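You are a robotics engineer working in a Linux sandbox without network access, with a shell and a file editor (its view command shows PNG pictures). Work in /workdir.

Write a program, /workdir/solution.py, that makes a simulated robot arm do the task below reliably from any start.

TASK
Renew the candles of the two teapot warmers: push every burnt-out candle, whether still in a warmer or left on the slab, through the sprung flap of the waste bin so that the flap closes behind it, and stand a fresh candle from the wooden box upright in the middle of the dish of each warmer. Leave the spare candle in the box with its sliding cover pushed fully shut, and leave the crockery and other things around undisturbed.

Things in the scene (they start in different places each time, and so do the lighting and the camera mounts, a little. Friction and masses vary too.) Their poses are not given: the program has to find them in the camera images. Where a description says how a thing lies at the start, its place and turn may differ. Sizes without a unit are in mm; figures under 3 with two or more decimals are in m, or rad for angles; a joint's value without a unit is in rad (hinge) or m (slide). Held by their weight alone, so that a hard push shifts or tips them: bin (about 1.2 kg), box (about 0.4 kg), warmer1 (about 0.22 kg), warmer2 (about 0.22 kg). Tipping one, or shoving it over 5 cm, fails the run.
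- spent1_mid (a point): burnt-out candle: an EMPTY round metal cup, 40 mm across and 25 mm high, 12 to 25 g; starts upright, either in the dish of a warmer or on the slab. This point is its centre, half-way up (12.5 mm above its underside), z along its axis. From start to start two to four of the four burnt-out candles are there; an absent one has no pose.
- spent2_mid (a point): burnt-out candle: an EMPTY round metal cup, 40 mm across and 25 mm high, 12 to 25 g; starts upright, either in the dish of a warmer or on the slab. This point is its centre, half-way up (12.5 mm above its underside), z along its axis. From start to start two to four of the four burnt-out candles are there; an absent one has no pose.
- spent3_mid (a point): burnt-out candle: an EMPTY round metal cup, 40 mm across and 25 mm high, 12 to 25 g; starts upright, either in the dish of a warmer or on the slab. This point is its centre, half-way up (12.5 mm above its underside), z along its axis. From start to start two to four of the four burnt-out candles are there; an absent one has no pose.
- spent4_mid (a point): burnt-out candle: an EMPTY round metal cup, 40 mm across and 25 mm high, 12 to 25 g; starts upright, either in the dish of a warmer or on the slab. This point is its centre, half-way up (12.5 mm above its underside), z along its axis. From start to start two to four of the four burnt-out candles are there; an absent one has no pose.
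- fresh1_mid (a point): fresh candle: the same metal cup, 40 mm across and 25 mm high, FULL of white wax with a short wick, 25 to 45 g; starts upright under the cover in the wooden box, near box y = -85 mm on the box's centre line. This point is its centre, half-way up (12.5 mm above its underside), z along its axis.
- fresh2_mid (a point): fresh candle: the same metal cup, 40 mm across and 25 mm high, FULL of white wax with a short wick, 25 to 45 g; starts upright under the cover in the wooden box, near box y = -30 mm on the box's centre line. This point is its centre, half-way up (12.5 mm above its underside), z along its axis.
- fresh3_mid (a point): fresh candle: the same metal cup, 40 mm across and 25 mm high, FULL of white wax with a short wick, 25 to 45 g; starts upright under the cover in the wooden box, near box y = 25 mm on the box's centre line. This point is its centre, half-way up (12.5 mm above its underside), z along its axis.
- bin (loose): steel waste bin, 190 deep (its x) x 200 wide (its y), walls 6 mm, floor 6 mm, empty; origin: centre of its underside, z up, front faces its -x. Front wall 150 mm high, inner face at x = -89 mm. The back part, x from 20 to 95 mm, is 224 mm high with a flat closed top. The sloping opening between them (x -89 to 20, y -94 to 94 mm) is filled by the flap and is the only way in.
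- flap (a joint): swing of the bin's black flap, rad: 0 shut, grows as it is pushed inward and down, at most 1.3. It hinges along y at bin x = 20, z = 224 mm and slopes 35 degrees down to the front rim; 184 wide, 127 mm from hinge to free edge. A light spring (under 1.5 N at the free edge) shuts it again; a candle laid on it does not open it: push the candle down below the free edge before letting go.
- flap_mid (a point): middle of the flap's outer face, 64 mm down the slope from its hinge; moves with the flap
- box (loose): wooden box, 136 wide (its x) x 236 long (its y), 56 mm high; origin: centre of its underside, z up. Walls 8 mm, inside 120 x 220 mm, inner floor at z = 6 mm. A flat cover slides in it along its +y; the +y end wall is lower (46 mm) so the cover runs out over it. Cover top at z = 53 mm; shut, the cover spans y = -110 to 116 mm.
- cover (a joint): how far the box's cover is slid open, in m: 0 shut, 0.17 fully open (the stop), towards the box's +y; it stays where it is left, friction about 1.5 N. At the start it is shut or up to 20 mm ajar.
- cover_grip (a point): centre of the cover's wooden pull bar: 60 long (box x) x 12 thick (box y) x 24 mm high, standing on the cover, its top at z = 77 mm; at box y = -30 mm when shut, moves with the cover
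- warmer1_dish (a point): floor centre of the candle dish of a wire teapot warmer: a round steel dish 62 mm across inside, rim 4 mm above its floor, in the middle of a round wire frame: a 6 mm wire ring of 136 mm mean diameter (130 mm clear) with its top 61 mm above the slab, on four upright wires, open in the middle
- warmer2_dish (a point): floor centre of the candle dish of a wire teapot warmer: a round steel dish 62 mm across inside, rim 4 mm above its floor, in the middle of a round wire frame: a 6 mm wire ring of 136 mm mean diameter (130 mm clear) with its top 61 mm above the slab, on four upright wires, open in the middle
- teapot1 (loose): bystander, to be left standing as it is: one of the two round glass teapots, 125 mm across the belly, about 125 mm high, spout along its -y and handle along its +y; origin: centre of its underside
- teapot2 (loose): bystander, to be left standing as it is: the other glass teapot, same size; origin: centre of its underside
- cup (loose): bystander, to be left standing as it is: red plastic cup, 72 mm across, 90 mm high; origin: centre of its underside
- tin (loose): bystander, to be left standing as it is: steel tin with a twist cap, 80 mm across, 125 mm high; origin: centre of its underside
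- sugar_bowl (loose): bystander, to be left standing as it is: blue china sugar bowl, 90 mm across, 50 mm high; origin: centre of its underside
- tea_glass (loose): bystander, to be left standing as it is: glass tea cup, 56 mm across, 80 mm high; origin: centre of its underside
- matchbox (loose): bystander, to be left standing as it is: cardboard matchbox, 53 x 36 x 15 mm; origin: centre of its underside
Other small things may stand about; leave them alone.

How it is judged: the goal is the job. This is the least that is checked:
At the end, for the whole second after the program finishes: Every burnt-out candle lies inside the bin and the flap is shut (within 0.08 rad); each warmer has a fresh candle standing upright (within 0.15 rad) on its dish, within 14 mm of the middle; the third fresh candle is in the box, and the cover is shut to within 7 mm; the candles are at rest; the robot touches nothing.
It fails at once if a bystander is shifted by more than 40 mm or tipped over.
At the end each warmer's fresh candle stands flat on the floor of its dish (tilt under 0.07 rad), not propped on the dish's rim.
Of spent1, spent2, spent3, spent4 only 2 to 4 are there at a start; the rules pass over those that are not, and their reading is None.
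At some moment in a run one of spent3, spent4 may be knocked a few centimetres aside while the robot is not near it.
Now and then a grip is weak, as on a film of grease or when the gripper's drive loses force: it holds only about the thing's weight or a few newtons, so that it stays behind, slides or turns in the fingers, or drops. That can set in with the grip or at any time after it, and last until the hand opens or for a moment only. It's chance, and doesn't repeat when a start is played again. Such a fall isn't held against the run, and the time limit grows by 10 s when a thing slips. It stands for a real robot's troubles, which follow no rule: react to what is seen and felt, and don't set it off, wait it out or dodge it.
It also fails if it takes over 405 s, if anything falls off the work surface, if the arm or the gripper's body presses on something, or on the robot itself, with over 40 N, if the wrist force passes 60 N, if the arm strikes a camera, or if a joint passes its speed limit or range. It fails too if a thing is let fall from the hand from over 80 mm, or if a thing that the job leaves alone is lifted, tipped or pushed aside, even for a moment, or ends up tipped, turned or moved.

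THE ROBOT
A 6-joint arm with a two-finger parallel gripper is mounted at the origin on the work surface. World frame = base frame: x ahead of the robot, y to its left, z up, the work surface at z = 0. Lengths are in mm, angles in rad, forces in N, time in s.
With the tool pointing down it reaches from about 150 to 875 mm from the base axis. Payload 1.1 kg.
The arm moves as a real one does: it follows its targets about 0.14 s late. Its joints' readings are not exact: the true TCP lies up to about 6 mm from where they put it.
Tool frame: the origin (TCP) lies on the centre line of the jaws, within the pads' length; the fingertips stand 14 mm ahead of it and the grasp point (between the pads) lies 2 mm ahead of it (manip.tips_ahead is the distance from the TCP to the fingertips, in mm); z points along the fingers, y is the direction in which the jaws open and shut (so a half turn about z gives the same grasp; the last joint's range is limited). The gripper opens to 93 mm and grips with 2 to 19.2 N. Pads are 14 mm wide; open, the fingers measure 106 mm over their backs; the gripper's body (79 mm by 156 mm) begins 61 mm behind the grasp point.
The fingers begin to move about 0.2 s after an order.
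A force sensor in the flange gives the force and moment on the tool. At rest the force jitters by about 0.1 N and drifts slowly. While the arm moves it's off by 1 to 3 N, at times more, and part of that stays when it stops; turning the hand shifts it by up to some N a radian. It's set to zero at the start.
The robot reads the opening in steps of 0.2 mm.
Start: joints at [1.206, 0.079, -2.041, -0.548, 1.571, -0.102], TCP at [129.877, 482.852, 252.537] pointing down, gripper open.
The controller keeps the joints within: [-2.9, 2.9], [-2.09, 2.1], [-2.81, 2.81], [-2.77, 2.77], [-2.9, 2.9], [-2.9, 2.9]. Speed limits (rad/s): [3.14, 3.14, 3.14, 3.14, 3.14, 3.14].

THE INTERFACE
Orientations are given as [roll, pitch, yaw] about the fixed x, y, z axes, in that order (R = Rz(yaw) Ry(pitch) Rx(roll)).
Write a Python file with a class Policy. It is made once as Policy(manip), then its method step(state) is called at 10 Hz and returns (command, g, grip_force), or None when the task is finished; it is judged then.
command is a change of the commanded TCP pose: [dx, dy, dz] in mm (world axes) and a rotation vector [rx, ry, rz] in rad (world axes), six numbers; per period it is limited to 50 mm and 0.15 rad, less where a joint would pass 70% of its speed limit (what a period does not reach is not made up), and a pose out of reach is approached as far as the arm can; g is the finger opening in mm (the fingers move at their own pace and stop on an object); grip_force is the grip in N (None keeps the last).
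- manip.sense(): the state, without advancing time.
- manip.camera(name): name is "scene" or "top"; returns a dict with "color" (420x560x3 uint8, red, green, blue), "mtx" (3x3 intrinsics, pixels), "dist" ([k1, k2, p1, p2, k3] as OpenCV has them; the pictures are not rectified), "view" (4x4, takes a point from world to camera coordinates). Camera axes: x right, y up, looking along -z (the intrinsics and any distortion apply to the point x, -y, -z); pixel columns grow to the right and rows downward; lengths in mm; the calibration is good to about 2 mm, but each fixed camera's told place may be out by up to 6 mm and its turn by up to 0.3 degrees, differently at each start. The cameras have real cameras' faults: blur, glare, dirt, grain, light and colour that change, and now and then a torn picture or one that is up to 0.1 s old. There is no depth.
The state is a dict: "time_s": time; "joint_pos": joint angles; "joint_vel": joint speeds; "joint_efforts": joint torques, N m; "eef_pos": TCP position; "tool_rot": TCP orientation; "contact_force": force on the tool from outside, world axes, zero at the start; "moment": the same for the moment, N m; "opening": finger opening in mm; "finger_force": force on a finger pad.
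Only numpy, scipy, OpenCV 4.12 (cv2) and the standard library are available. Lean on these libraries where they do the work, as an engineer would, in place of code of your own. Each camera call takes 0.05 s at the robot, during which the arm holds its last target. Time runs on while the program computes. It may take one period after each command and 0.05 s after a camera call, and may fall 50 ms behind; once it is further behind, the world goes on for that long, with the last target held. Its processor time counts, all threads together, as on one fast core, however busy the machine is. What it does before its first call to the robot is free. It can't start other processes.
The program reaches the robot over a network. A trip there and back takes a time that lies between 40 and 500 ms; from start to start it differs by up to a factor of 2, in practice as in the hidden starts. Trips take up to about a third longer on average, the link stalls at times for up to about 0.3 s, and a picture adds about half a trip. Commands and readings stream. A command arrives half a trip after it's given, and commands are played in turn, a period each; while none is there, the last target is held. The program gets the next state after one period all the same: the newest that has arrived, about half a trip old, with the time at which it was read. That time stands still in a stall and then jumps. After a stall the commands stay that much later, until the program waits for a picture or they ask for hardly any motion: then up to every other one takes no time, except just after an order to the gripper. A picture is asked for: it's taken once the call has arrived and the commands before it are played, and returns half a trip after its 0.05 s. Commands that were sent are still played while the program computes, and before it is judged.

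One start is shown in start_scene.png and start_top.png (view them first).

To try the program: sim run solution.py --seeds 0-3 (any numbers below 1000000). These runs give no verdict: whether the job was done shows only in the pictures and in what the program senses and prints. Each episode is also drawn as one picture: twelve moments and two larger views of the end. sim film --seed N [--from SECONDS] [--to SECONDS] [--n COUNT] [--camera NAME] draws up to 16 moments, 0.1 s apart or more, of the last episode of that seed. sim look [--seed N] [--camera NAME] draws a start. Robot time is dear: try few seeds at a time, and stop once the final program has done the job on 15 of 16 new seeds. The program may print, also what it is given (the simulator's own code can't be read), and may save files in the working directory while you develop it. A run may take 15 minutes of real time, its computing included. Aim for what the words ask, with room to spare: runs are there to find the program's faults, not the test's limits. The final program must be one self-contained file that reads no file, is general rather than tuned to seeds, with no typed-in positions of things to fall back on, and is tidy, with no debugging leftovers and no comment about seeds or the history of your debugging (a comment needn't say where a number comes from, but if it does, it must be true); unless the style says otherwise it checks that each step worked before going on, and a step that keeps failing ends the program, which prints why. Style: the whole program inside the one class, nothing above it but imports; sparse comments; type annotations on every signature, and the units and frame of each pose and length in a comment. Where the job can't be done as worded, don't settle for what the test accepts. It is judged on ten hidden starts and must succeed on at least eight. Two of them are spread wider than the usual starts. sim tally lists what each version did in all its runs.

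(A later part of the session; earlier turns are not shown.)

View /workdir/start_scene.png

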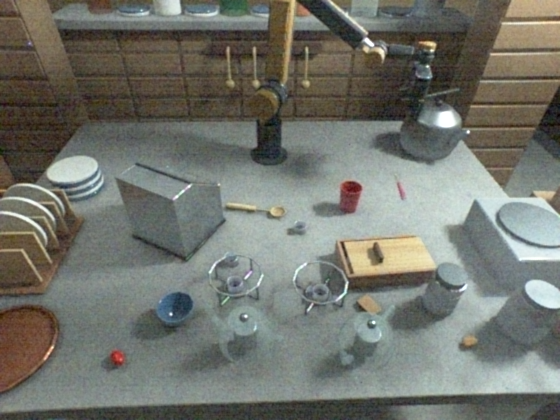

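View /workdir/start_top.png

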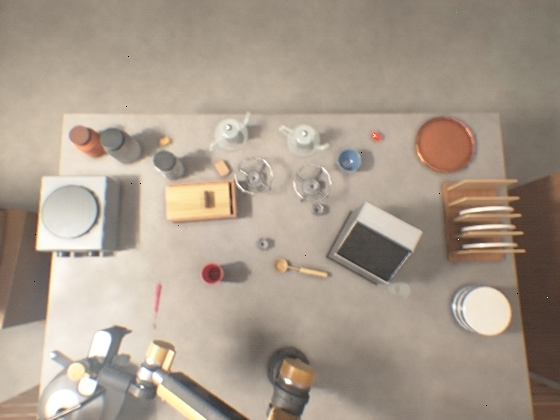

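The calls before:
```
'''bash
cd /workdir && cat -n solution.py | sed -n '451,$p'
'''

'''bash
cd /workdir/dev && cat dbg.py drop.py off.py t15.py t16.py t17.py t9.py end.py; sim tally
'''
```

```text
   451	        rows = []
   452	        for line in map(np.array, lines):
   453	            for a, b in zip(line, line[1:]):
   454	                length = np.linalg.norm(b - a)
   455	                n = max(1, round(length / pitch))
   456	                rows += [[a + (b - a) * (i + 0.5) / n, (b - a) / length] for i in range(n)]
   457	        return np.array(rows)
   458	
   459	    def facing(self, view: dict, model: np.ndarray, pose: np.ndarray) -> np.ndarray:
   460	        """The part of a convex thing's model that the camera can see."""
   461	        eye = np.r_[self.local(pose, view["eye"][:2]), view["eye"][2]]
   462	        faces = spatial.ConvexHull(model[:, 0]).equations
   463	        nearer = model[:, 0] + 0.02 * (eye - model[:, 0])
   464	        return model[(nearer @ faces[:, :3].T + faces[:, 3]).max(1) > 0.5]
   465	
   466	    def outline(self, view: dict, xy: np.ndarray, floor: float, axis: Optional[float] = None) -> np.ndarray:
   467	        """Model of a candle's silhouette, standing or lying with its axis at the given heading."""
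   468	        rims = np.r_[self.circle(20.5, -12.5)[1:], self.circle(20.5, 12.5)[1:]]
   469	        if axis is not None:
   470	            rims = Rotation.from_euler("yz", [np.pi / 2, axis]).apply(rims)
   471	        rims[:, 2] += floor - rims[:, 2].min()
   472	        hull = spatial.ConvexHull(self.project(view, rims + [*xy, 0])).vertices
   473	        return self.trace([rims[np.r_[hull, hull[0]]]], 5)
   474	
   475	    # Pictures
   476	
   477	    def picture(self, name: str, count: int) -> dict:
   478	        """Median of a few frames, which drops torn ones, with the feature images made from it."""
   479	        shots = [self.manip.camera(name) for _ in range(count)]
   480	        rgb = np.median([shot["color"] for shot in shots], axis=0).astype(np.float32)
   481	        grey, neighbours = rgb.mean(2), np.uint8([[1, 1, 1], [1, 0, 1], [1, 1, 1]])
   482	        stuck = (cv2.erode(grey, neighbours) - grey > 45) | (grey - cv2.dilate(grey, neighbours) > 60)
   483	        rgb[stuck] = cv2.medianBlur(rgb, 3)[stuck]
   484	        view = dict(shots[0], name=name, color=rgb, grey=rgb.mean(2), eye=np.linalg.inv(shots[0]["view"])[:3, 3])
   485	        logs = np.log(cv2.GaussianBlur(rgb, (0, 0), 0.8) + 10)
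   486	        slab = self.sample(view, logs, self.raised(self.grid[::8, ::8], 0))
   487	        logs -= logs.mean(2, keepdims=True) + np.median(slab - slab.mean(2, keepdims=True), (0, 1))
   488	        red, green, blue = np.moveaxis(logs, -1, 0)
   489	        view["log"] = np.log(view["grey"] + 10)
   490	        view["chroma"] = np.linalg.norm(logs, axis=2)
   491	        view["wood"] = np.clip((red - blue) / 0.6, 0, 1) * np.clip((0.8 - red + green) / 0.2, 0, 1)
   492	        view["edge"], view["coarse"] = self.tensor(view["grey"], 0.8), self.tensor(view["grey"] * 3, 2.2)
   493	        view["tint"] = self.tensor(view["wood"] * 100, 0.6)
   494	        view["ridge"] = view["groove"] = self.hessian(view["grey"], 1.1)
   495	        return view
   496	
   497	    @staticmethod
   498	    def tensor(image: np.ndarray, sigma: float) -> np.ndarray:
   499	        gx, gy = (ndimage.gaussian_filter(image, sigma, order=order) for order in ((0, 1), (1, 0)))
   500	        return np.dstack([gx * gx, gx * gy, gy * gy])
   501	
   502	    @staticmethod
   503	    def hessian(image: np.ndarray, sigma: float) -> np.ndarray:
   504	        return np.dstack([ndimage.gaussian_filter(image, sigma, order=order) for order in ((0, 2), (1, 1), (2, 0))])
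   505	
   506	    @staticmethod
   507	    def basis(xy: np.ndarray) -> np.ndarray:
   508	        return np.insert((xy - [500, 0]) / 200, 0, 1, axis=-1)
   509	
   510	    def project(self, view: dict, points: np.ndarray) -> np.ndarray:
   511	        """World points to pixels."""
   512	        points = np.array(points, float)
   513	        points[..., :2] += self.basis(points[..., :2]) @ self.warp[view["name"]]
   514	        seen = points @ view["view"][:3, :3].T + view["view"][:3, 3]
   515	        xy = seen[..., :2] / seen[..., 2:] * [-1, 1]
   516	        r2 = (xy ** 2).sum(-1, keepdims=True)
   517	        k1, k2, _, _, k3 = view["dist"]
   518	        return xy * (1 + r2 * (k1 + r2 * (k2 + r2 * k3))) * view["mtx"].diagonal()[:2] + view["mtx"][:2, 2]
   519	
   520	    def sample(self, view: dict, image: np.ndarray, points: np.ndarray) -> np.ndarray:
   521	        pixels = self.project(view, points).astype(np.float32)
   522	        return cv2.remap(image, pixels, None, cv2.INTER_CUBIC, borderMode=cv2.BORDER_REPLICATE)
   523	
   524	    def plan(self, view: dict, image: np.ndarray, z: float) -> np.ndarray:
   525	        """The image laid on the grid, true for things at height z."""
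   526	        return self.sample(view, image, self.raised(self.grid, z))
   527	
   528	    def shifted(self, image: np.ndarray, offset: np.ndarray) -> np.ndarray:
   529	        """Plan image whose cells hold the value found at the given xy offset from them."""
   530	        matrix = np.float32([[1, 0, offset[1] / self.CELL], [0, 1, offset[0] / self.CELL]])
   531	        return cv2.warpAffine(image, matrix, image.shape[::-1], borderMode=cv2.BORDER_REPLICATE)
   532	
   533	    def peaks(self, score: np.ndarray, count: int, apart: float) -> list:
   534	        score, found = score.copy(), []
   535	        for _ in range(count):
   536	            row, col = np.unravel_index(score.argmax(), score.shape)
   537	            found.append((self.grid[row, col], float(score[row, col])))
   538	            cv2.circle(score, (int(col), int(row)), int(apart / self.CELL), -1e9, -1)
   539	        return found
   540	
   541	    def support(self, cues: list, poses: np.ndarray) -> np.ndarray:
   542	        """How well lines in the pictures follow the models at each pose. A cue is (view, feature, model)."""
   543	        scores = []
   544	        for view, feature, model in cues:
   545	            points = self.place(poses, model[:, 0])
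   546	            tangent = self.project(view, self.place(poses, model.sum(1))) - self.project(view, points)
   547	            tx, ty = np.moveaxis(tangent / np.linalg.norm(tangent, axis=-1, keepdims=True), -1, 0)
   548	            xx, xy, yy = np.moveaxis(self.sample(view, view[feature], points), -1, 0)
   549	            across = xx * ty * ty - 2 * xy * tx * ty + yy * tx * tx
   550	            across, along = np.maximum(across, 0) if feature == "groove" else np.abs(across), np.abs(xx + yy - across)
   551	            if feature not in ("ridge", "groove"):
   552	                across, along = np.sqrt(across), np.sqrt(along)
   553	            scores.append(np.log((across + 3) / (along + 3)).mean(-1))
   554	        return np.mean(scores, 0)
   555	
   556	    @staticmethod
   557	    def lattice(steps: Any, reach: int) -> np.ndarray:
   558	        spans = [np.arange(-reach, reach + 1) * step if step else [0.0] for step in steps]
   559	        return np.stack(np.meshgrid(*spans), -1).reshape(-1, 3)
   560	
   561	    def fit(self, cues: list, pose: Any, steps: tuple, reach: int = 2, rounds: int = 4) -> tuple:
   562	        """Best supported pose near the given one, and its support, by ever finer grid searches."""
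   563	        for level in range(rounds):
   564	            trials = pose + self.lattice(steps, 2 if level else reach) / 2 ** level
   565	            scores = self.support(cues, trials)
   566	            pose = trials[scores.argmax()]
   567	        return pose, float(scores.max())
   568	
   569	    def fit_solid(self, feature: str, model: np.ndarray, pose: np.ndarray, steps: tuple, reach: int, rounds: int) -> tuple:
   570	        return self.fit([(view, feature, self.facing(view, model, pose)) for view in self.views], pose, steps, reach, rounds)
   571	
   572	    def circle_votes(self, circles: list, wire: bool = False) -> np.ndarray:
   573	        """Plan image of the evidence in both cameras for concentric (radius, height) circles."""
   574	        total = 0
   575	        for view in self.views:
   576	            votes = 0
   577	            for radius, z in circles:
   578	                flat = self.plan(view, view["grey"], z)
   579	                field = self.hessian(flat, 2.0) * 2 if wire else cv2.GaussianBlur(self.tensor(flat, 1.3), (0, 0), 1)
   580	                xx, xy, yy = np.moveaxis(field, -1, 0)
   581	                for s, c, _ in self.circle(1, 0)[:12].tolist():
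   582	                    across = xx * c * c + 2 * xy * c * s + yy * s * s
   583	                    line = np.clip(np.log((np.abs(across) + 0.25) / (np.abs(xx + yy - across) + 0.25)) / 2, -1, 1.2)
   584	                    votes += sum(self.shifted(line, side * radius * np.array([s, c])) for side in (-1, 1))
   585	            total += cv2.dilate(votes, np.ones((9, 7) if wire else (5, 5))) / (48 * len(circles))
   586	        return cv2.GaussianBlur(total, (0, 0), 1.5)
   587	
   588	    # Finding things
   589	
   590	    def sight_hand(self, view: dict) -> Optional[np.ndarray]:
   591	        """Where the camera puts the hand less where it is, in xy: by its body from above, else by its fingers."""
   592	        tcp = self.tcp()
   593	        if view["name"] == "top":
   594	            z = tcp[2] + self.BODY_TOP
   595	            end = np.r_[[[22, 30, z]], self.circle(22, z, 16)[:9] + [0, 56, 0], [[-22, 30, z]]]  # world axes, from the TCP
   596	            pose, quality = self.fit([(view, "groove", self.trace([end, end * [1, -1, 1]], 5))], [*tcp[:2], 0], (2, 2, 0), 11)
   597	            return pose[:2] - tcp[:2] if quality > 0.6 else None
   598	        ratio = (view["grey"] + 1) / (self.first[1]["grey"] + 1)
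   599	        dark = 1 - np.clip(ratio / np.median(ratio), 0, 1)
   600	        trials, side = self.lattice((0.5, 0.5, 0), 50), self.state["opening"] / 2 + 3.3
   601	        shades = []
   602	        for x, heights in ((6, range(1, 9, 2)), (6, range(-7, 0, 2)), (0, range(8, 44, 3))):  # from the fingertips
   603	            points = [(x, y, z - self.manip.tips_ahead) for y in (-side, side) for z in heights]
   604	            shades.append(self.sample(view, dark, self.place(trials, points) + tcp).mean(1))
   605	        score = shades[0] - shades[1] + shades[2]
   606	        return trials[score.argmax(), :2] if score.max() > 0.65 else None
   607	
   608	    def survey(self) -> None:
   609	        self.bin = self.find_bin()
   610	        self.box, self.slide = self.find_box()
   611	        self.warmers = self.find_warmers()
   612	        top, scene = self.views
   613	        chroma, wood = self.plan(top, top["chroma"], 12), self.plan(scene, scene["wood"], 12)
   614	        coloured = ((chroma > 0.15) | (chroma > 0.06) & (wood > 0.3)) & (self.gap(self.grid, self.box, 84, 145) > 0)
   615	        self.litter = ndimage.distance_transform_edt(~ndimage.binary_opening(coloured, iterations=2)) * self.CELL
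   616	        self.bystanders = self.find_bystanders()
   617	        spouts = [(xy, 110, 105) for xy, radius, _ in self.bystanders if radius > 60]
   618	        self.suspects = spouts + self.find_glass()
   619	
   620	    def blobs(self, image: np.ndarray, count: int) -> list:
   621	        score = cv2.GaussianBlur(image, (0, 0), 40 / self.CELL)
   622	        score[(self.around(np.zeros(2)) > 800) | (self.grid[..., 0] < self.PARK[0] + 70) | ~self.ahead] = -1e9
   623	        return [xy for xy, _ in self.peaks(score, count, 200)]
   624	
   625	    def find_bin(self) -> np.ndarray:
   626	        profile = [(-95, 0), (95, 0), (95, 224), (20, 224), (-95, 148), (-95, 0)]  # bin x, z
   627	        sides = [[(x, y, z) for x, z in profile] for y in (-100, 100)]
   628	        model = self.trace(sides + [[(x, -100, z), (x, 100, z)] for x, z in profile[1:]], 10)
   629	        starts = [np.r_[self.place([*xy, yaw], [(35, 0, 0)])[0, :2], yaw]
   630	                  for xy in self.blobs(self.plan(self.views[0], -self.views[0]["grey"], 187), 3)
   631	                  for yaw in np.arange(-12, 12) * np.pi / 12]
   632	        fits = sorted((self.fit_solid("coarse", model[::3], pose, (12, 12, 0), 4, 1) for pose in starts), key=itemgetter(1))
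   633	        fits = [self.fit_solid("coarse", model, pose, (6, 6, 0.06), 2, 2) for pose, _ in fits[-4:]]
   634	        pose, quality = max((self.fit_solid("edge", model, pose, (3, 3, 0.02), 2, 4) for pose, _ in fits), key=itemgetter(1))
   635	        if quality < 0.6:
   636	            raise RuntimeError("the bin was not found")
   637	        return pose
   638	
   639	    def box_model(self) -> np.ndarray:
   640	        walls = [[(x, 118, 0), (x, -118, 0), (x, -118, 56), (x, 118, 56), (x, 118, 0)] for x in (-68, 68)]
   641	        return self.trace(walls + [[(-68, -118, z), (68, -118, z)] for z in (0, 56)], 8)
   642	
   643	    def find_box(self) -> tuple:
   644	        model, wood = self.box_model(), sum(self.plan(view, view["wood"], 45) for view in self.views)
   645	        starts = [np.r_[xy, yaw] for xy in self.blobs(wood, 2) for yaw in np.arange(-18, 18) * np.pi / 18]
   646	        fits = sorted((self.fit_solid("tint", model[::2], pose, (6, 6, 0), 4, 1) for pose in starts), key=itemgetter(1))
   647	        options = []
   648	        for start, _ in fits[-6:]:
   649	            pose, quality = self.fit_solid("tint", model, start, (4, 4, 0.04), 2, 4)
   650	            slide, match = self.find_cover(pose, 28)
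   651	            options.append((pose, slide, quality + match))
   652	        pose, slide, quality = max(options, key=itemgetter(2))
   653	        if quality < 1.2:
   654	            raise RuntimeError("the box was not found")
   655	        return pose, slide
   656	
   657	    def profile(self, feature: str, box: np.ndarray, ys: np.ndarray, xs: Any, z: float) -> np.ndarray:
   658	        """A feature image along box y, averaged over box x and both cameras."""
   659	        points = self.place(box, [(x, y, z) for y in ys for x in xs]).reshape(len(ys), -1, 3)
   660	        return np.mean([self.sample(view, view[feature], points).mean(1) for view in self.views], 0)
   661	
   662	    def find_cover(self, box: np.ndarray, most: float) -> tuple:
   663	        """Slide of the cover, from its dark bar and its far end, and the quality of the match."""
   664	        slides, across = np.arange(-12, most, 0.5), range(-24, 25, 6)
   665	        poses = self.raised(self.place(box, np.outer(slides, [0, 1, 0]))[:, :2], box[2])
   666	        lines = self.trace([[(-55, 116 + self.BLOOM, 53), (55, 116 + self.BLOOM, 53)]], 4)
   667	        bar, beyond = (self.profile("log", box, slides + y - self.BLOOM, across, 77) for y in (-28, -20))
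   668	        beside = np.max([self.profile("log", box, slides - 30, (x, x + 5), self.COVER_Z) for x in (-52, 46)], 0)
   669	        board = self.profile("log", box, slides + 10, across, self.COVER_Z)
   670	        score = 2 * (np.minimum(beyond, beside + 0.1) - bar) - np.abs(beside - board)
   671	        score += self.support([(view, "edge", lines) for view in self.views], poses) / 3
   672	        return float(slides[score.argmax()]), float(score.max())
   673	
   674	    def track_box(self) -> None:
   675	        """Follows the box along its y by the end wall that the cover shuts against, and measures the slide."""
   676	        shifts, beside, outside = np.arange(-16, 16.5, 0.5), [-50, -44, -38, -32, 32, 38, 44], np.arange(-140, -113, 0.5)
   677	        ends = np.array([self.profile("log", self.box, outside + shift, beside, 56) for shift in shifts])
   678	        if self.find_cover(self.box, 185)[0] > 40:
   679	            rim, inside = (self.profile("log", self.box, shifts + y + self.BLOOM, beside, 56) for y in (-112, -108))
   680	            best = ((rim - inside) * self.profile("wood", self.box, shifts - 116, beside, 56)).argmax()
   681	            self.end_wall = ends[best]
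   682	        else:
   683	            best = np.std(ends - self.end_wall, axis=1).argmin() if len(self.end_wall) else np.abs(shifts).argmin()
   684	        self.box = np.r_[self.place(self.box, [(0, shifts[best], 0)])[0, :2], self.box[2]]
   685	        self.slide = self.find_cover(self.box, 185)[0]
   686	
   687	    def warmer_model(self) -> np.ndarray:
   688	        ring = self.circle(68, self.RING_Z, 12)
   689	        legs = [[p * [1, 1, 0.85], p * [1, 1, 0.05], p * [0.55, 0.55, 0.05]] for p in ring[:12:3]]
   690	        return self.trace([ring, *legs], 6)
   691	
   692	    def track_warmers(self) -> None:
   693	        cues = [(view, "ridge", self.warmer_model()) for view in self.views]
   694	        if self.support(cues[1:], np.array(self.warmers)).min() < 0.45:
   695	            self.warmers = self.find_warmers()
   696	        else:
   697	            self.warmers = [self.fit(cues, pose, (0.8, 0.8, 0.01), 2, 2)[0] for pose in self.warmers]
   698	
   699	    def find_warmers(self) -> list:
   700	        model, scene = self.warmer_model(), self.views[1]
   701	        ring = model[model[:, 0, 2] == self.RING_Z]
   702	        votes = self.circle_votes([(67, self.RING_Z)], wire=True)
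   703	        votes[~(self.ahead & self.bare(55, 0))] = -1e9
   704	        fits = []
   705	        for xy, _ in self.peaks(votes, 6, 100):
   706	            pose = self.fit([(scene, "ridge", ring)], [*xy, 0], (3, 3, 0), 6, 2)[0]
   707	            pose = self.fit([(scene, "ridge", model)], pose, (0, 0, np.pi / 36), 9, 1)[0]
   708	            fits.append(self.fit([(scene, "ridge", model)], pose, (2, 2, 0.04)))
   709	        fits = sorted(fits, key=itemgetter(1))[-2:]
   710	        if fits[0][1] < 0.52:
   711	            raise RuntimeError("two warmers were not found")
   712	        return [self.fit([(view, "ridge", model) for view in self.views], pose, (0.8, 0.8, 0.01), 2, 2)[0] for pose, _ in fits]
   713	
   714	    def bare(self, margin: float, radius: float) -> np.ndarray:
   715	        """Plan mask of the slab beyond a margin round the bin and the box, and a radius round the warmers."""
   716	        masks = [self.gap(self.grid, self.box, 68, 118) > margin, self.gap(self.grid, self.bin, 95, 100) > margin]
   717	        return np.all(masks + [self.around(warmer) >= radius for warmer in self.warmers], 0)
   718	
   719	    def find_bystanders(self) -> list:
   720	        """The tall round things, by their rims: the tin, the cup and the two teapots."""
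   721	        found, free = [], self.bare(20, 90) & (self.grid[..., 0] > self.PARK[0] - 40) & (np.abs(self.grid[..., 1]) < 570)
   722	        chroma = cv2.blur(self.plan(self.views[0], self.views[0]["chroma"], 85), (21, 21))
   723	        teapot = ([(29, 104), (10, 118)], self.litter > 25, [(64, 85), (48, 110), (20, 128)])
   724	        kinds = (([(38, 122)], chroma < 0.2, [(42, 126)]), ([(36, 90)], chroma > 0.2, [(37, 90)]), teapot, teapot)
   725	        for rims, allowed, tiers in kinds:  # rims and tiers are (radius, height)
   726	            xy, votes = self.peaks(np.where(free & allowed, self.circle_votes(rims), -1), 1, 1)[0]
   727	            if votes > 0.35:
   728	                found += [(xy, radius, height) for radius, height in tiers]
   729	                free &= self.around(xy) > tiers[0][0] + 45
   730	        return found
   731	
   732	    def find_glass(self) -> list:
   733	        """The likeliest places of the tea glass, which shows only as a faint, slightly cyan disc."""
   734	        flat = self.plan(self.views[0], self.views[0]["color"], 70)
   735	        xx, xy, yy = np.moveaxis(cv2.GaussianBlur(sum(self.tensor(flat[..., i], 1.8) for i in range(3)) / 3, (0, 0), 1.5), -1, 0)
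   736	        energy, votes = xx + yy, 0
   737	        for c, s, _ in self.circle(1, 0)[:12].tolist():
   738	            line = (2 * (xx * s * s + 2 * xy * c * s + yy * c * c) - energy) / (energy + np.median(energy) + 1e-3)
   739	            votes += sum(self.shifted(line, side * np.array([c, s])) for side in (-28, 28)) / 24
   740	        cyan = cv2.GaussianBlur(np.log(np.maximum(flat, 0) + 10) @ np.float32([-1, 0.5, 0.5]), (0, 0), 4)
   741	        tint = np.sort([cyan - self.shifted(cyan, p) for p in self.circle(42, 0, 12)[1:]], 0)[3]
   742	        score = votes + 15 * np.clip(tint, -0.01, 0.012) - 0.2 * np.maximum(cv2.blur(np.sqrt(energy), (19, 19)) - 1.5, 0)
   743	        free = self.ahead & self.vacant() & self.bare(28, 95) & (self.litter > 25)
   744	        return [(xy, 31, 80) for xy, value in self.peaks(np.where(free, score, -1), 4, 60) if value > 0.35]
   745	
   746	    def vacant(self) -> np.ndarray:
   747	        """Plan mask of the places within reach where a candle could be."""
   748	        free = np.abs(self.around(np.zeros(2)) - 510) < 330
   749	        return free & np.all([self.around(xy) > radius + 15 for xy, radius, _ in self.bystanders], 0)
   750	
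   751	    def find_spent(self, expected: list) -> list:
   752	        """Upright burnt-out candles, known by the black wick stub.
   753	
   754	        A candle is its xy, the z it rests on, and the heading of its axis if it lies on its side.
   755	        """
   756	        top = self.views[0]
   757	        grey = self.plan(top, cv2.GaussianBlur(top["grey"], (0, 0), 0.7), 7)
   758	        wick = np.sort([self.shifted(grey, p) for p in self.circle(11, 0, 12)[1:]], 0)[:4].mean(0) - grey
   759	        spot, found = [(top, "edge", self.trace([self.circle(6, 7, 12)], 3))], []
   760	        free = self.ahead & self.vacant() & self.bare(15, 80) & (self.litter > 14)
   761	        for xy, depth in self.peaks(np.where(free, wick, 0), 14, 36):
   762	            pose, roundness = self.fit(spot, [*xy, 0], (1, 1, 0), 2, 2)
   763	            shapes = [self.fit([(v, "edge", self.outline(v, xy, 0))], pose, (1.5, 1.5, 0), 3, 1)[1] for v in self.views]
   764	            candle = {"xy": pose[:2], "z": 0.0, "axis": None}
   765	            if depth > 9 and max(shapes) > 0.4 and roundness + sum(shapes) > (1.3 if self.among(candle, expected) else 1.65):
   766	                found.append(candle)
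   767	        for warmer in self.warmers:
   768	            xy, depth = self.peaks(np.where(self.around(warmer) < 18, wick, 0), 1, 1)[0]
   769	            if depth > 9:
   770	                found.append({"xy": self.fit(spot, [*xy, 0], (1, 1, 0), 2, 2)[0][:2], "z": self.DISH_Z, "axis": None})
   771	        return found
   772	
   773	    @staticmethod
   774	    def among(candle: dict, candles: list) -> bool:
   775	        return any(np.linalg.norm(other["xy"] - candle["xy"]) < 9 for other in candles)
   776	
   777	    def find_stray(self, before: list, known: list) -> list:
   778	        """The candle, in any attitude, that best explains a change since the earlier views, if there is one."""
   779	        in_box, in_bin = self.local(self.box, self.grid), self.local(self.bin, self.grid)
   780	        cover = (np.abs(in_box[..., 0]) < 68) & (np.abs(in_box[..., 1] - self.slide - 3) < 113)
   781	        surfaces = ((0.0, self.bare(12, 0) & ~cover), (self.COVER_Z, cover),
   782	                    (self.BOX_FLOOR_Z, (self.gap(self.grid, self.box, 48, 98) < 0) & ~cover),
   783	                    (224.0, (self.gap(self.grid, self.bin, 95, 100) < 0) & (in_bin[..., 0] > 20)))
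   784	        free = self.vacant() & np.all([self.around(c["xy"]) > 30 for c in known], 0)
   785	        ratios, changes, options = [], [], []
   786	        for now, then in zip(self.views, before):
   787	            ratio = cv2.GaussianBlur(now["log"] - then["log"], (0, 0), 1)
   788	            ratios.append(ratio - cv2.blur(ratio, (51, 51)))
   789	            changes.append(np.minimum(np.abs(ratios[-1]), 0.25))
   790	        for floor, mask in surfaces:
   791	            top, scene = (cv2.GaussianBlur(self.plan(v, c, floor + 15), (0, 0), 6) for v, c in zip(self.views, changes))
   792	            change = np.where(free & mask, np.sqrt(np.maximum(top * (scene + 0.02), 0)), 0)
   793	            for xy in [xy for xy, amount in self.peaks(change, 4, 30) if amount > 0.04]:
   794	                on_dish = floor == 0 and any(np.linalg.norm(w[:2] - xy) < 50 for w in self.warmers)
   795	                quality, candle = self.fit_candle(xy, self.DISH_Z if on_dish else floor)
   796	                face = np.vstack([self.circle(r, floor + 20) for r in (5, 12)]) + [*candle["xy"], 0]
   797	                if floor == 0 and self.sample(self.views[0], ratios[0], face[None]).max() < -0.1:
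   798	                    quality -= 0.25  # darker all over, like a shadow
   799	                amount = change[tuple(np.clip(self.cell(candle["xy"]), 0, np.array(change.shape) - 1))]
   800	                if quality > 0.46 and amount > 0.04:
   801	                    options.append((quality + 2 * amount, candle))
   802	        return [candle for _, candle in sorted(options, key=itemgetter(0))[-1:]]
   803	
   804	    def fit_candle(self, xy: np.ndarray, floor: float) -> tuple:
   805	        """Support and description of the standing or lying candle that fits best near xy."""
   806	        fits = []
   807	        for axis in [None, *np.arange(12) * np.pi / 12]:
   808	            top, scene = ((view, "edge", self.outline(view, xy, floor, axis)) for view in self.views)
   809	            pose, quality = self.fit([top, top, scene], [*xy, 0], (3, 3, 0), 7, 3)
   810	            fits.append((quality + 0.07 * (axis is None), {"xy": pose[:2], "z": floor, "axis": axis}))
   811	        return max(fits, key=itemgetter(0))
   812	
   813	    def flap_disturbed(self) -> bool:
   814	        """Whether the flap looks unlike it did at the start: ajar, or with a candle on it."""
   815	        points = self.place(self.bin, [(x, y, 224 + 0.7 * (x - 20)) for x in range(-76, 5, 4) for y in range(-80, 81, 4)])
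   816	        now, then = (cv2.GaussianBlur(self.sample(v, v["grey"], points.reshape(21, 41, 3)), (0, 0), 2) + 20
   817	                     for v in (self.views[0], self.first[0]))
   818	        change = np.log(now / then)
   819	        return bool(np.abs(change - np.median(change)).max() > 0.2)
   820	
   821	    def wax_cues(self, floor: float) -> list:
   822	        return [(view, "edge", self.trace([self.circle(19.5, floor + 23)], 5)) for view in self.views]
   823	
   824	    def shows_wax(self, candle: dict) -> bool:
   825	        """Whether it stands with a white top. From above a metal underside can glint white too, so the scene camera decides."""
   826	        scene = self.views[1]
   827	        face, around = (np.vstack([self.circle(r, candle["z"] + 23) for r in radii]) + [*candle["xy"], 0]
   828	                        for radii in ((6, 10, 14), (30, 38, 46)))
   829	        inner, outer = (self.sample(scene, scene["color"][..., 2].copy(), points[None]) + 10 for points in (face, around))
   830	        return candle["axis"] is None and bool(np.percentile(inner, 35) > 1.22 * np.percentile(outer, 65))
   831	
   832	    def fresh_in(self, warmer: np.ndarray) -> Optional[dict]:
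   833	        pose, quality = self.fit(self.wax_cues(self.DISH_Z), warmer, (2, 2, 0), 9, 3)
   834	        candle = {"xy": pose[:2], "z": self.DISH_Z, "axis": None}
   835	        return candle if quality > 0.6 and self.shows_wax(candle) else None
   836	
   837	    def find_stock(self, toppled: list) -> list:
   838	        """Upright fresh candles in the uncovered part of the box."""
   839	        spots = [(x, y, 0) for x in range(-39, 40, 3) for y in range(-94, int(self.slide) - 128, 3)]  # box frame
   840	        if not spots:
   841	            return []
   842	        cues, poses, found = self.wax_cues(self.BOX_FLOOR_Z), self.place(self.box, spots), []
   843	        scores = self.support(cues, poses)
   844	        while scores.max() > 0.55:
   845	            best = poses[scores.argmax()]
   846	            candle = {"xy": self.fit(cues, best, (1, 1, 0), 2, 2)[0][:2], "z": self.BOX_FLOOR_Z, "axis": None}
   847	            if self.shows_wax(candle) and all(np.linalg.norm(c["xy"] - candle["xy"]) > 25 for c in toppled):
   848	                found.append(candle)
   849	            scores[np.linalg.norm(poses - best, axis=1) < 38] = 0
   850	        return found
```

```text
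import sys; sys.path.insert(0,'/workdir')
import numpy as np, pickle, time, inspect
import solution
np.set_printoptions(precision=1,suppress=True,linewidth=200)
def short(r):
    if isinstance(r,dict) and 'xy' in r: return (r['xy'].round(1).tolist(),r['z'],r['axis'],*[r[k] for k in r if k not in('xy','z','axis')])
    if isinstance(r,(list,tuple)): return [short(a) for a in r]
    if isinstance(r,(np.ndarray,float,np.floating)): return np.round(r,2).tolist()
    return r
class Cam:
    def __init__(s,m,log): s.m=m; s.log=log; s.tips_ahead=m.tips_ahead
    def camera(s,n): c=s.m.camera(n); s.log.append(c); return c
class Policy(solution.Policy):
    def __init__(s,m):
        s.shots=[]; s.rec=[]; s.track=[]
        super().__init__(Cam(m,s.shots))
    def say(s,*a): print('%.1f'%s.state['time_s'],*a)
    def picture(s,name,count):
        v=super().picture(name,count)
        s.rec.append(dict(name=name,t=s.state['time_s'],state=s.state,shots=s.shots[-count:],mem={k:pickle.loads(pickle.dumps(getattr(s,k))) for k in('warp','droop','bin','box','warmers','slide','end_wall','bystanders','suspects')}))
        return v
    def step(s,st):
        try: r=super().step(st)
        except Exception:
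            import traceback; traceback.print_exc(file=sys.stdout); r=None
        s.track.append((st,s.pos.copy(),s.jaws))
        if r is None:
            f='data/run_%d.pkl'%time.time_ns(); print('saved',f); pickle.dump((s.rec,s.track),open(f,'wb'))
        return r
    def survey(s):
        super().survey(); s.say('survey',short([s.bin,s.box,s.slide,s.warmers]),[short(b) for b in s.bystanders if b[2] not in(110,128)],'droop %.1f'%s.droop)
    def track_box(s):
        super().track_box(); s.say('box',short([s.box,s.slide]))
    def plan_grasp(s,at,others,*a):
        r=super().plan_grasp(at,others,*a); s.say('grasp',at,short(r),'room %.0f'%s.clearance(s.hand(at,*r),others)); return r
def wrap(n,quiet=False):
    f=getattr(solution.Policy,n)
    if inspect.isgeneratorfunction(f):
        def g(s,*a,**k):
            r=yield from f(s,*a,**k); s.say(n,r,'open %.1f'%s.state['opening']); return r
    else:
        def g(s,*a,**k):
            r=f(s,*a,**k)
            if not quiet or r: s.say(n,short(r))
            return r
    setattr(Policy,n,g)
for n in('sight_hand','find_spent','pick','put','push_through_flap','slide_cover'): wrap(n)
for n in('flap_disturbed','find_stray','fresh_in','find_stock'):
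    if hasattr(solution.Policy,n): wrap(n,True)
import sys; sys.path.insert(0,'/workdir/dev')
import numpy as np, dbg
class Policy(dbg.Policy):
    def __init__(s,m):
        super().__init__(m); s.n=0; s.tick=0; s.when=None; s.rng=None; s.done={'s':0,'f':0}
    def pick(s,c,o):
        r=yield from super().pick(c,o)
        if s.rng is None: s.rng=np.random.default_rng(int(s.bin[0]*7))
        k='f' if s.slide>60 else 's'
        if r and s.done[k]<(2 if k=='s' else 1):
            s.done[k]+=1; s.when=s.tick+int(s.rng.integers(3,38) if k=='s' else s.rng.integers(3,20))
        return r
    def step(s,st):
        r=super().step(st); s.tick+=1
        if r is not None and s.when and 0<=s.tick-s.when<5:
            if s.tick==s.when: s.say('FORCED DROP',st['eef_pos'])
            r=(r[0],46,r[2])
        return r
import sys; sys.path.insert(0,'/workdir')
from util import *
import solution,time
np.set_printoptions(precision=1,suppress=True,linewidth=200)
class R:
    tips_ahead=14.
    def __init__(s,shots): s.d=shots; s.i=-1
    def camera(s,n): s.i+=1; return s.d[s.i%len(s.d)]
def view(P,n,shots): P.manip=R(shots); return P.picture(n,len(shots))
import re,glob
def runs(*logs):
    for l in logs:
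        for seed,f in re.findall(r'^seed (\d+): .*?saved (data/run_\d+.pkl)',open('/workdir/'+l).read(),re.S|re.M): yield int(seed),pickle.load(open('/workdir/'+f,'rb'))
def looks(rec): return [(a,b) for a,b in zip(rec,rec[1:]) if a['name']=='top' and b['name']=='scene' and len(a['shots'])>2]
def restore(P,pair,mem=None):
    for k,v in (mem or pair[0]['mem']).items(): setattr(P,k,v)
    P.state=pair[0]['state']; P.views=[view(P,r['name'],r['shots']) for r in pair]
def crop(P,v,p,h=20,k=6):
    return cv2.resize(cv2.getRectSubPix(v['color'],(2*h+1,2*h+1),tuple(P.project(v,p))),None,fx=k,fy=k,interpolation=cv2.INTER_CUBIC)
from off import *
want={'r3.log':{0:[53,75],3:[54],14:[50,75],16:[48,65]},'r4.log':{17:[57,81],18:[52],19:[53,81],20:[45,67,89]}}
ims=[]
class Q(solution.Policy):
    def fit_candle(s,xy,z):
        q,c=super().fit_candle(xy,z); 
        pv=[s.support([(v,'edge',s.outline(v,c['xy'],z,c['axis']))],np.r_[c['xy'],0][None])[0] for v in s.views]
        if q>.38: print('     ',xy,z,'%.2f'%q,c['xy'],c['axis'],np.round(pv,2).tolist(),'bin',s.local(s.bin,c['xy']))
        return q,c
for log in want:
  for seed,(rec,track) in runs(log):
    L=looks(rec)
    for prev,pair in zip(L,L[1:]):
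        if any(abs(pair[0]['t']-t)<1.1 for t in want[log][seed]):
            P=Q(None); restore(P,L[0],pair[0]['mem']); P.survey(); restore(P,prev); P.bef=P.views; restore(P,pair); print(seed,pair[0]['t'],[c['xy'] for c in P.find_spent([]) if c['z']==0]); r=P.find_stray(P.bef,[]); print('  ->',r)
            p=r[0]['xy'] if r else P.place(P.bin,[(-120,-30,0)])[0,:2]
            a=np.hstack([crop(P,v,np.r_[p,15],20,5) for v in P.views]); cv2.putText(a,f'{seed} {pair[0]["t"]:.0f}',(3,18),0,.6,(255,0,0),1); ims.append(a)
for seed,(rec,track) in runs('r4.log'):
    if seed==19:
        for pair in looks(rec):
            if abs(pair[0]['t']-162)<2: restore(P,pair); ims.append(np.hstack([crop(P,v,np.r_[500,272,15],20,5) for v in P.views]))
save('o0',grid(ims,4))
from off import *
ims=[]
def feat(P,xy,z):
    sc=P.views[1]; gain=np.median(sc['color'][150:380,130:430],(0,1))
    face=np.vstack([P.circle(r,z+23) for r in(9,12,14)])+[*xy,0]; mid=np.vstack([P.circle(r,z+26,8) for r in(.1,2.5,5)])+[*xy,0]
    rgb=np.median(P.sample(sc,sc['color'],face[None])[0],0)
    h=sc['ridge']; lam=(h[...,0]+h[...,2])/2-np.sqrt(((h[...,0]-h[...,2])/2)**2+h[...,1]**2)
    g=cv2.GaussianBlur(sc['grey'],(0,0),.5); ms=np.array([P.project(sc,p) for p in mid]).astype(np.float32)
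    at=lambda uv:cv2.remap(g,uv[None].astype(np.float32),None,cv2.INTER_CUBIC)[0]
    w=(np.minimum(at(ms+[2.5,0]),at(ms-[2.5,0]))-at(ms)).max()
    ims.append(crop(P,sc,np.r_[xy,z+23],12,6))
    return f'{np.round(rgb/gain*100).astype(int)} w{w:.0f}'
for seed,(rec,track) in runs(*sys.argv[1:]):
    P=solution.Policy(None); L=looks(rec); o=[]
    for pair in L[1:]:
        restore(P,pair)
        if P.find_cover(P.box,185)[0]>100:
            P.slide=125; o+=['box '+feat(P,c['xy'],6) for c in P.find_stock([])]; break
    restore(P,L[-1])
    if P.fresh_in(P.warmers[0]): print(seed,o,[feat(P,P.fit(P.wax_cues(4),w,(2,2,0),9,3)[0][:2],4) for w in P.warmers])
    for s,t,xy in((0,53,(521.5,-200.5)),(0,153,(599,78)),(14,50,(474,33.5)),(16,48,(422,102)),(16,65,(480,126.5)),(19,53,(262,-55)),(19,162,(520,292.7))):
        for pair in L:
            if s==seed and abs(pair[0]['t']-t)<1.2: restore(P,pair); print('    ',s,t,feat(P,xy,0))
save('o0',grid(ims,12))
from off import *
R=[]
def feats(P):
    top=P.views[0]
    grey=P.plan(top,cv2.GaussianBlur(top["grey"],(0,0),0.7),7)
    ring=np.sort([P.shifted(grey,p) for p in P.circle(11,0,12)[1:]],0); wick=ring[:4].mean(0)-grey
    spot=[(top,"edge",P.trace([P.circle(6,7,12)],3))]
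    free=P.ahead&P.vacant()&P.bare(15,80)&(P.litter>14)
    for xy,depth in P.peaks(np.where(free,wick,0),14,36):
        pose,ro=P.fit(spot,[*xy,0],(1,1,0),2,2)
        sh=[P.fit([(v,"edge",P.outline(v,xy,0))],pose,(1.5,1.5,0),3,1)[1] for v in P.views]
        g=[np.median(P.sample(top,top['grey'],(P.circle(r,7)+[*pose[:2],0])[None])) for r in(.1,8,13,30)]
        if depth>7 and ro+sum(sh)>1.25: yield xy,depth,ro,sh,(g[1]-g[0])/max(g[3]-g[0],1),(g[2]-g[0])/max(g[3]-g[0],1)
for seed,(rec,track) in runs(*sys.argv[1:]):
    L=looks(rec); P=solution.Policy(None); restore(P,L[0],L[1][0]['mem']); P.survey()
    for pair in L[1:]:
        if pair[0]['mem']['slide']>60: break
        P.views=[view(P,r['name'],r['shots']) for r in pair]
        for f in feats(P): R.append((f[2]+sum(f[3]),f"{seed} {pair[0]['t']:.0f} {f[0]} d{f[1]:.0f} ro {f[2]:.2f} top {f[3][0]:.2f} sc {f[3][1]:.2f} core {f[4]:.2f} {f[5]:.2f}"))
for r in sorted(R)[::-1]:
    if r[0]<2.5: print('%.2f'%r[0],r[1])
print(len(R))
from off import *
ims=[]
for s in range(16):
    d=pickle.load(open(f'../data/s{s}.pkl','rb')); P=solution.Policy(None); P.views=P.first=[view(P,n,d[n]) for n in('top','scene')]
    t=time.time(); P.survey(); t1=time.time()
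    ring=P.circle(68,58,12); m=P.trace([ring],6)
    sh=np.mean([P.fit([(P.views[0],'ridge',m)],w,(2,2,0),9)[0]-P.fit([(P.views[1],'ridge',m)],w,(1,1,0))[0] for w in P.warmers],0); P.warp['top'][0]=sh[:2]; P.survey()
    t2=time.time(); c=P.find_spent([]); t3=time.time()
    g=[]
    for i,a in enumerate(c):
        at=np.r_[a['xy'],a['z']+25]; o=c[:i]+c[i+1:]; r=P.plan_grasp(at,o,None); g.append((at,r,P.clearance(P.hand(at,*r),o)))
    print(s,'%.1f %.1f %.2f'%(t1-t,t3-t2,(time.time()-t3)/len(c)),len(c),[(np.round(a[1],1).tolist(),round(a[2])) for a in g])
    im=P.plan(P.views[0],P.views[0]['color'],60).copy(); im[P.litter==0]*=.7; px=lambda xy:tuple(int(a) for a in P.cell(xy)[::-1])
    for xy,r,h in P.bystanders+P.suspects: cv2.circle(im,px(xy),int(r/2),(0,0,255),1)
    for at,r,_ in g:
        for p in P.hand(at,*r): cv2.circle(im,px(p[:2]),1,(255,0,0),-1)
    ims.append(im[:,60:-60])
save('o0',grid(ims,4))
from off import *
rows=[]
for seed,(rec,track) in runs(*sys.argv[1:]):
    P=solution.Policy(None); restore(P,looks(rec)[-1]); ims=[]
    for p,h in [(np.r_[w[:2],20],25) for w in P.warmers]+[(P.place(P.box,[(0,-80,50)])[0],25),(P.place(P.bin,[(-30,0,190)])[0],50)]:
        for v in P.views: ims.append(cv2.resize(crop(P,v,p,h),(230,230),interpolation=cv2.INTER_AREA))
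    a=np.hstack(ims); cv2.putText(a,str(seed),(3,18),0,.7,(255,0,0),2); rows.append(a)
save('end',np.vstack(rows))
version 1, dev/capture.py: 1 runs, on seeds 0; peak wrist force 0 N, highest fall 0 mm, largest shift of a thing to be left alone 0 mm
version 2, dev/capture.py: 15 runs, on seeds 1-15; peak wrist force 0 N, highest fall 0 mm, largest shift of a thing to be left alone 0 mm
version 3, dev/probe.py: 1 runs, on seeds 0; peak wrist force 40 N, highest fall 0 mm, largest shift of a thing to be left alone 0 mm
version 4, dev/exp1.py: 3 runs, on seeds 2-4; peak wrist force 20 N, highest fall 0 mm, largest shift of a thing to be left alone 0 mm
version 5, dev/exp2.py: 2 runs, on seeds 2,4; peak wrist force 2 N, highest fall 0 mm, largest shift of a thing to be left alone 0 mm
version 6, dev/exp2.py: 1 runs, on seeds 4; peak wrist force 15 N, highest fall 0 mm, largest shift of a thing to be left alone 0 mm
version 7, dev/dbg.py: 1 runs, on seeds 4; peak wrist force 19 N, highest fall 33 mm, largest shift of a thing to be left alone 0 mm
version 8, dev/dbg.py: 4 runs, on seeds 1-2,9,11; peak wrist force 20 N, highest fall 45 mm, largest shift of a thing to be left alone 0 mm
version 9, dev/drop.py: 8 runs, on seeds 0,3,14,16-20; peak wrist force 43 N, highest fall 200 mm, largest shift of a thing to be left alone 9 mm
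The program as it stands hasn't run.
```

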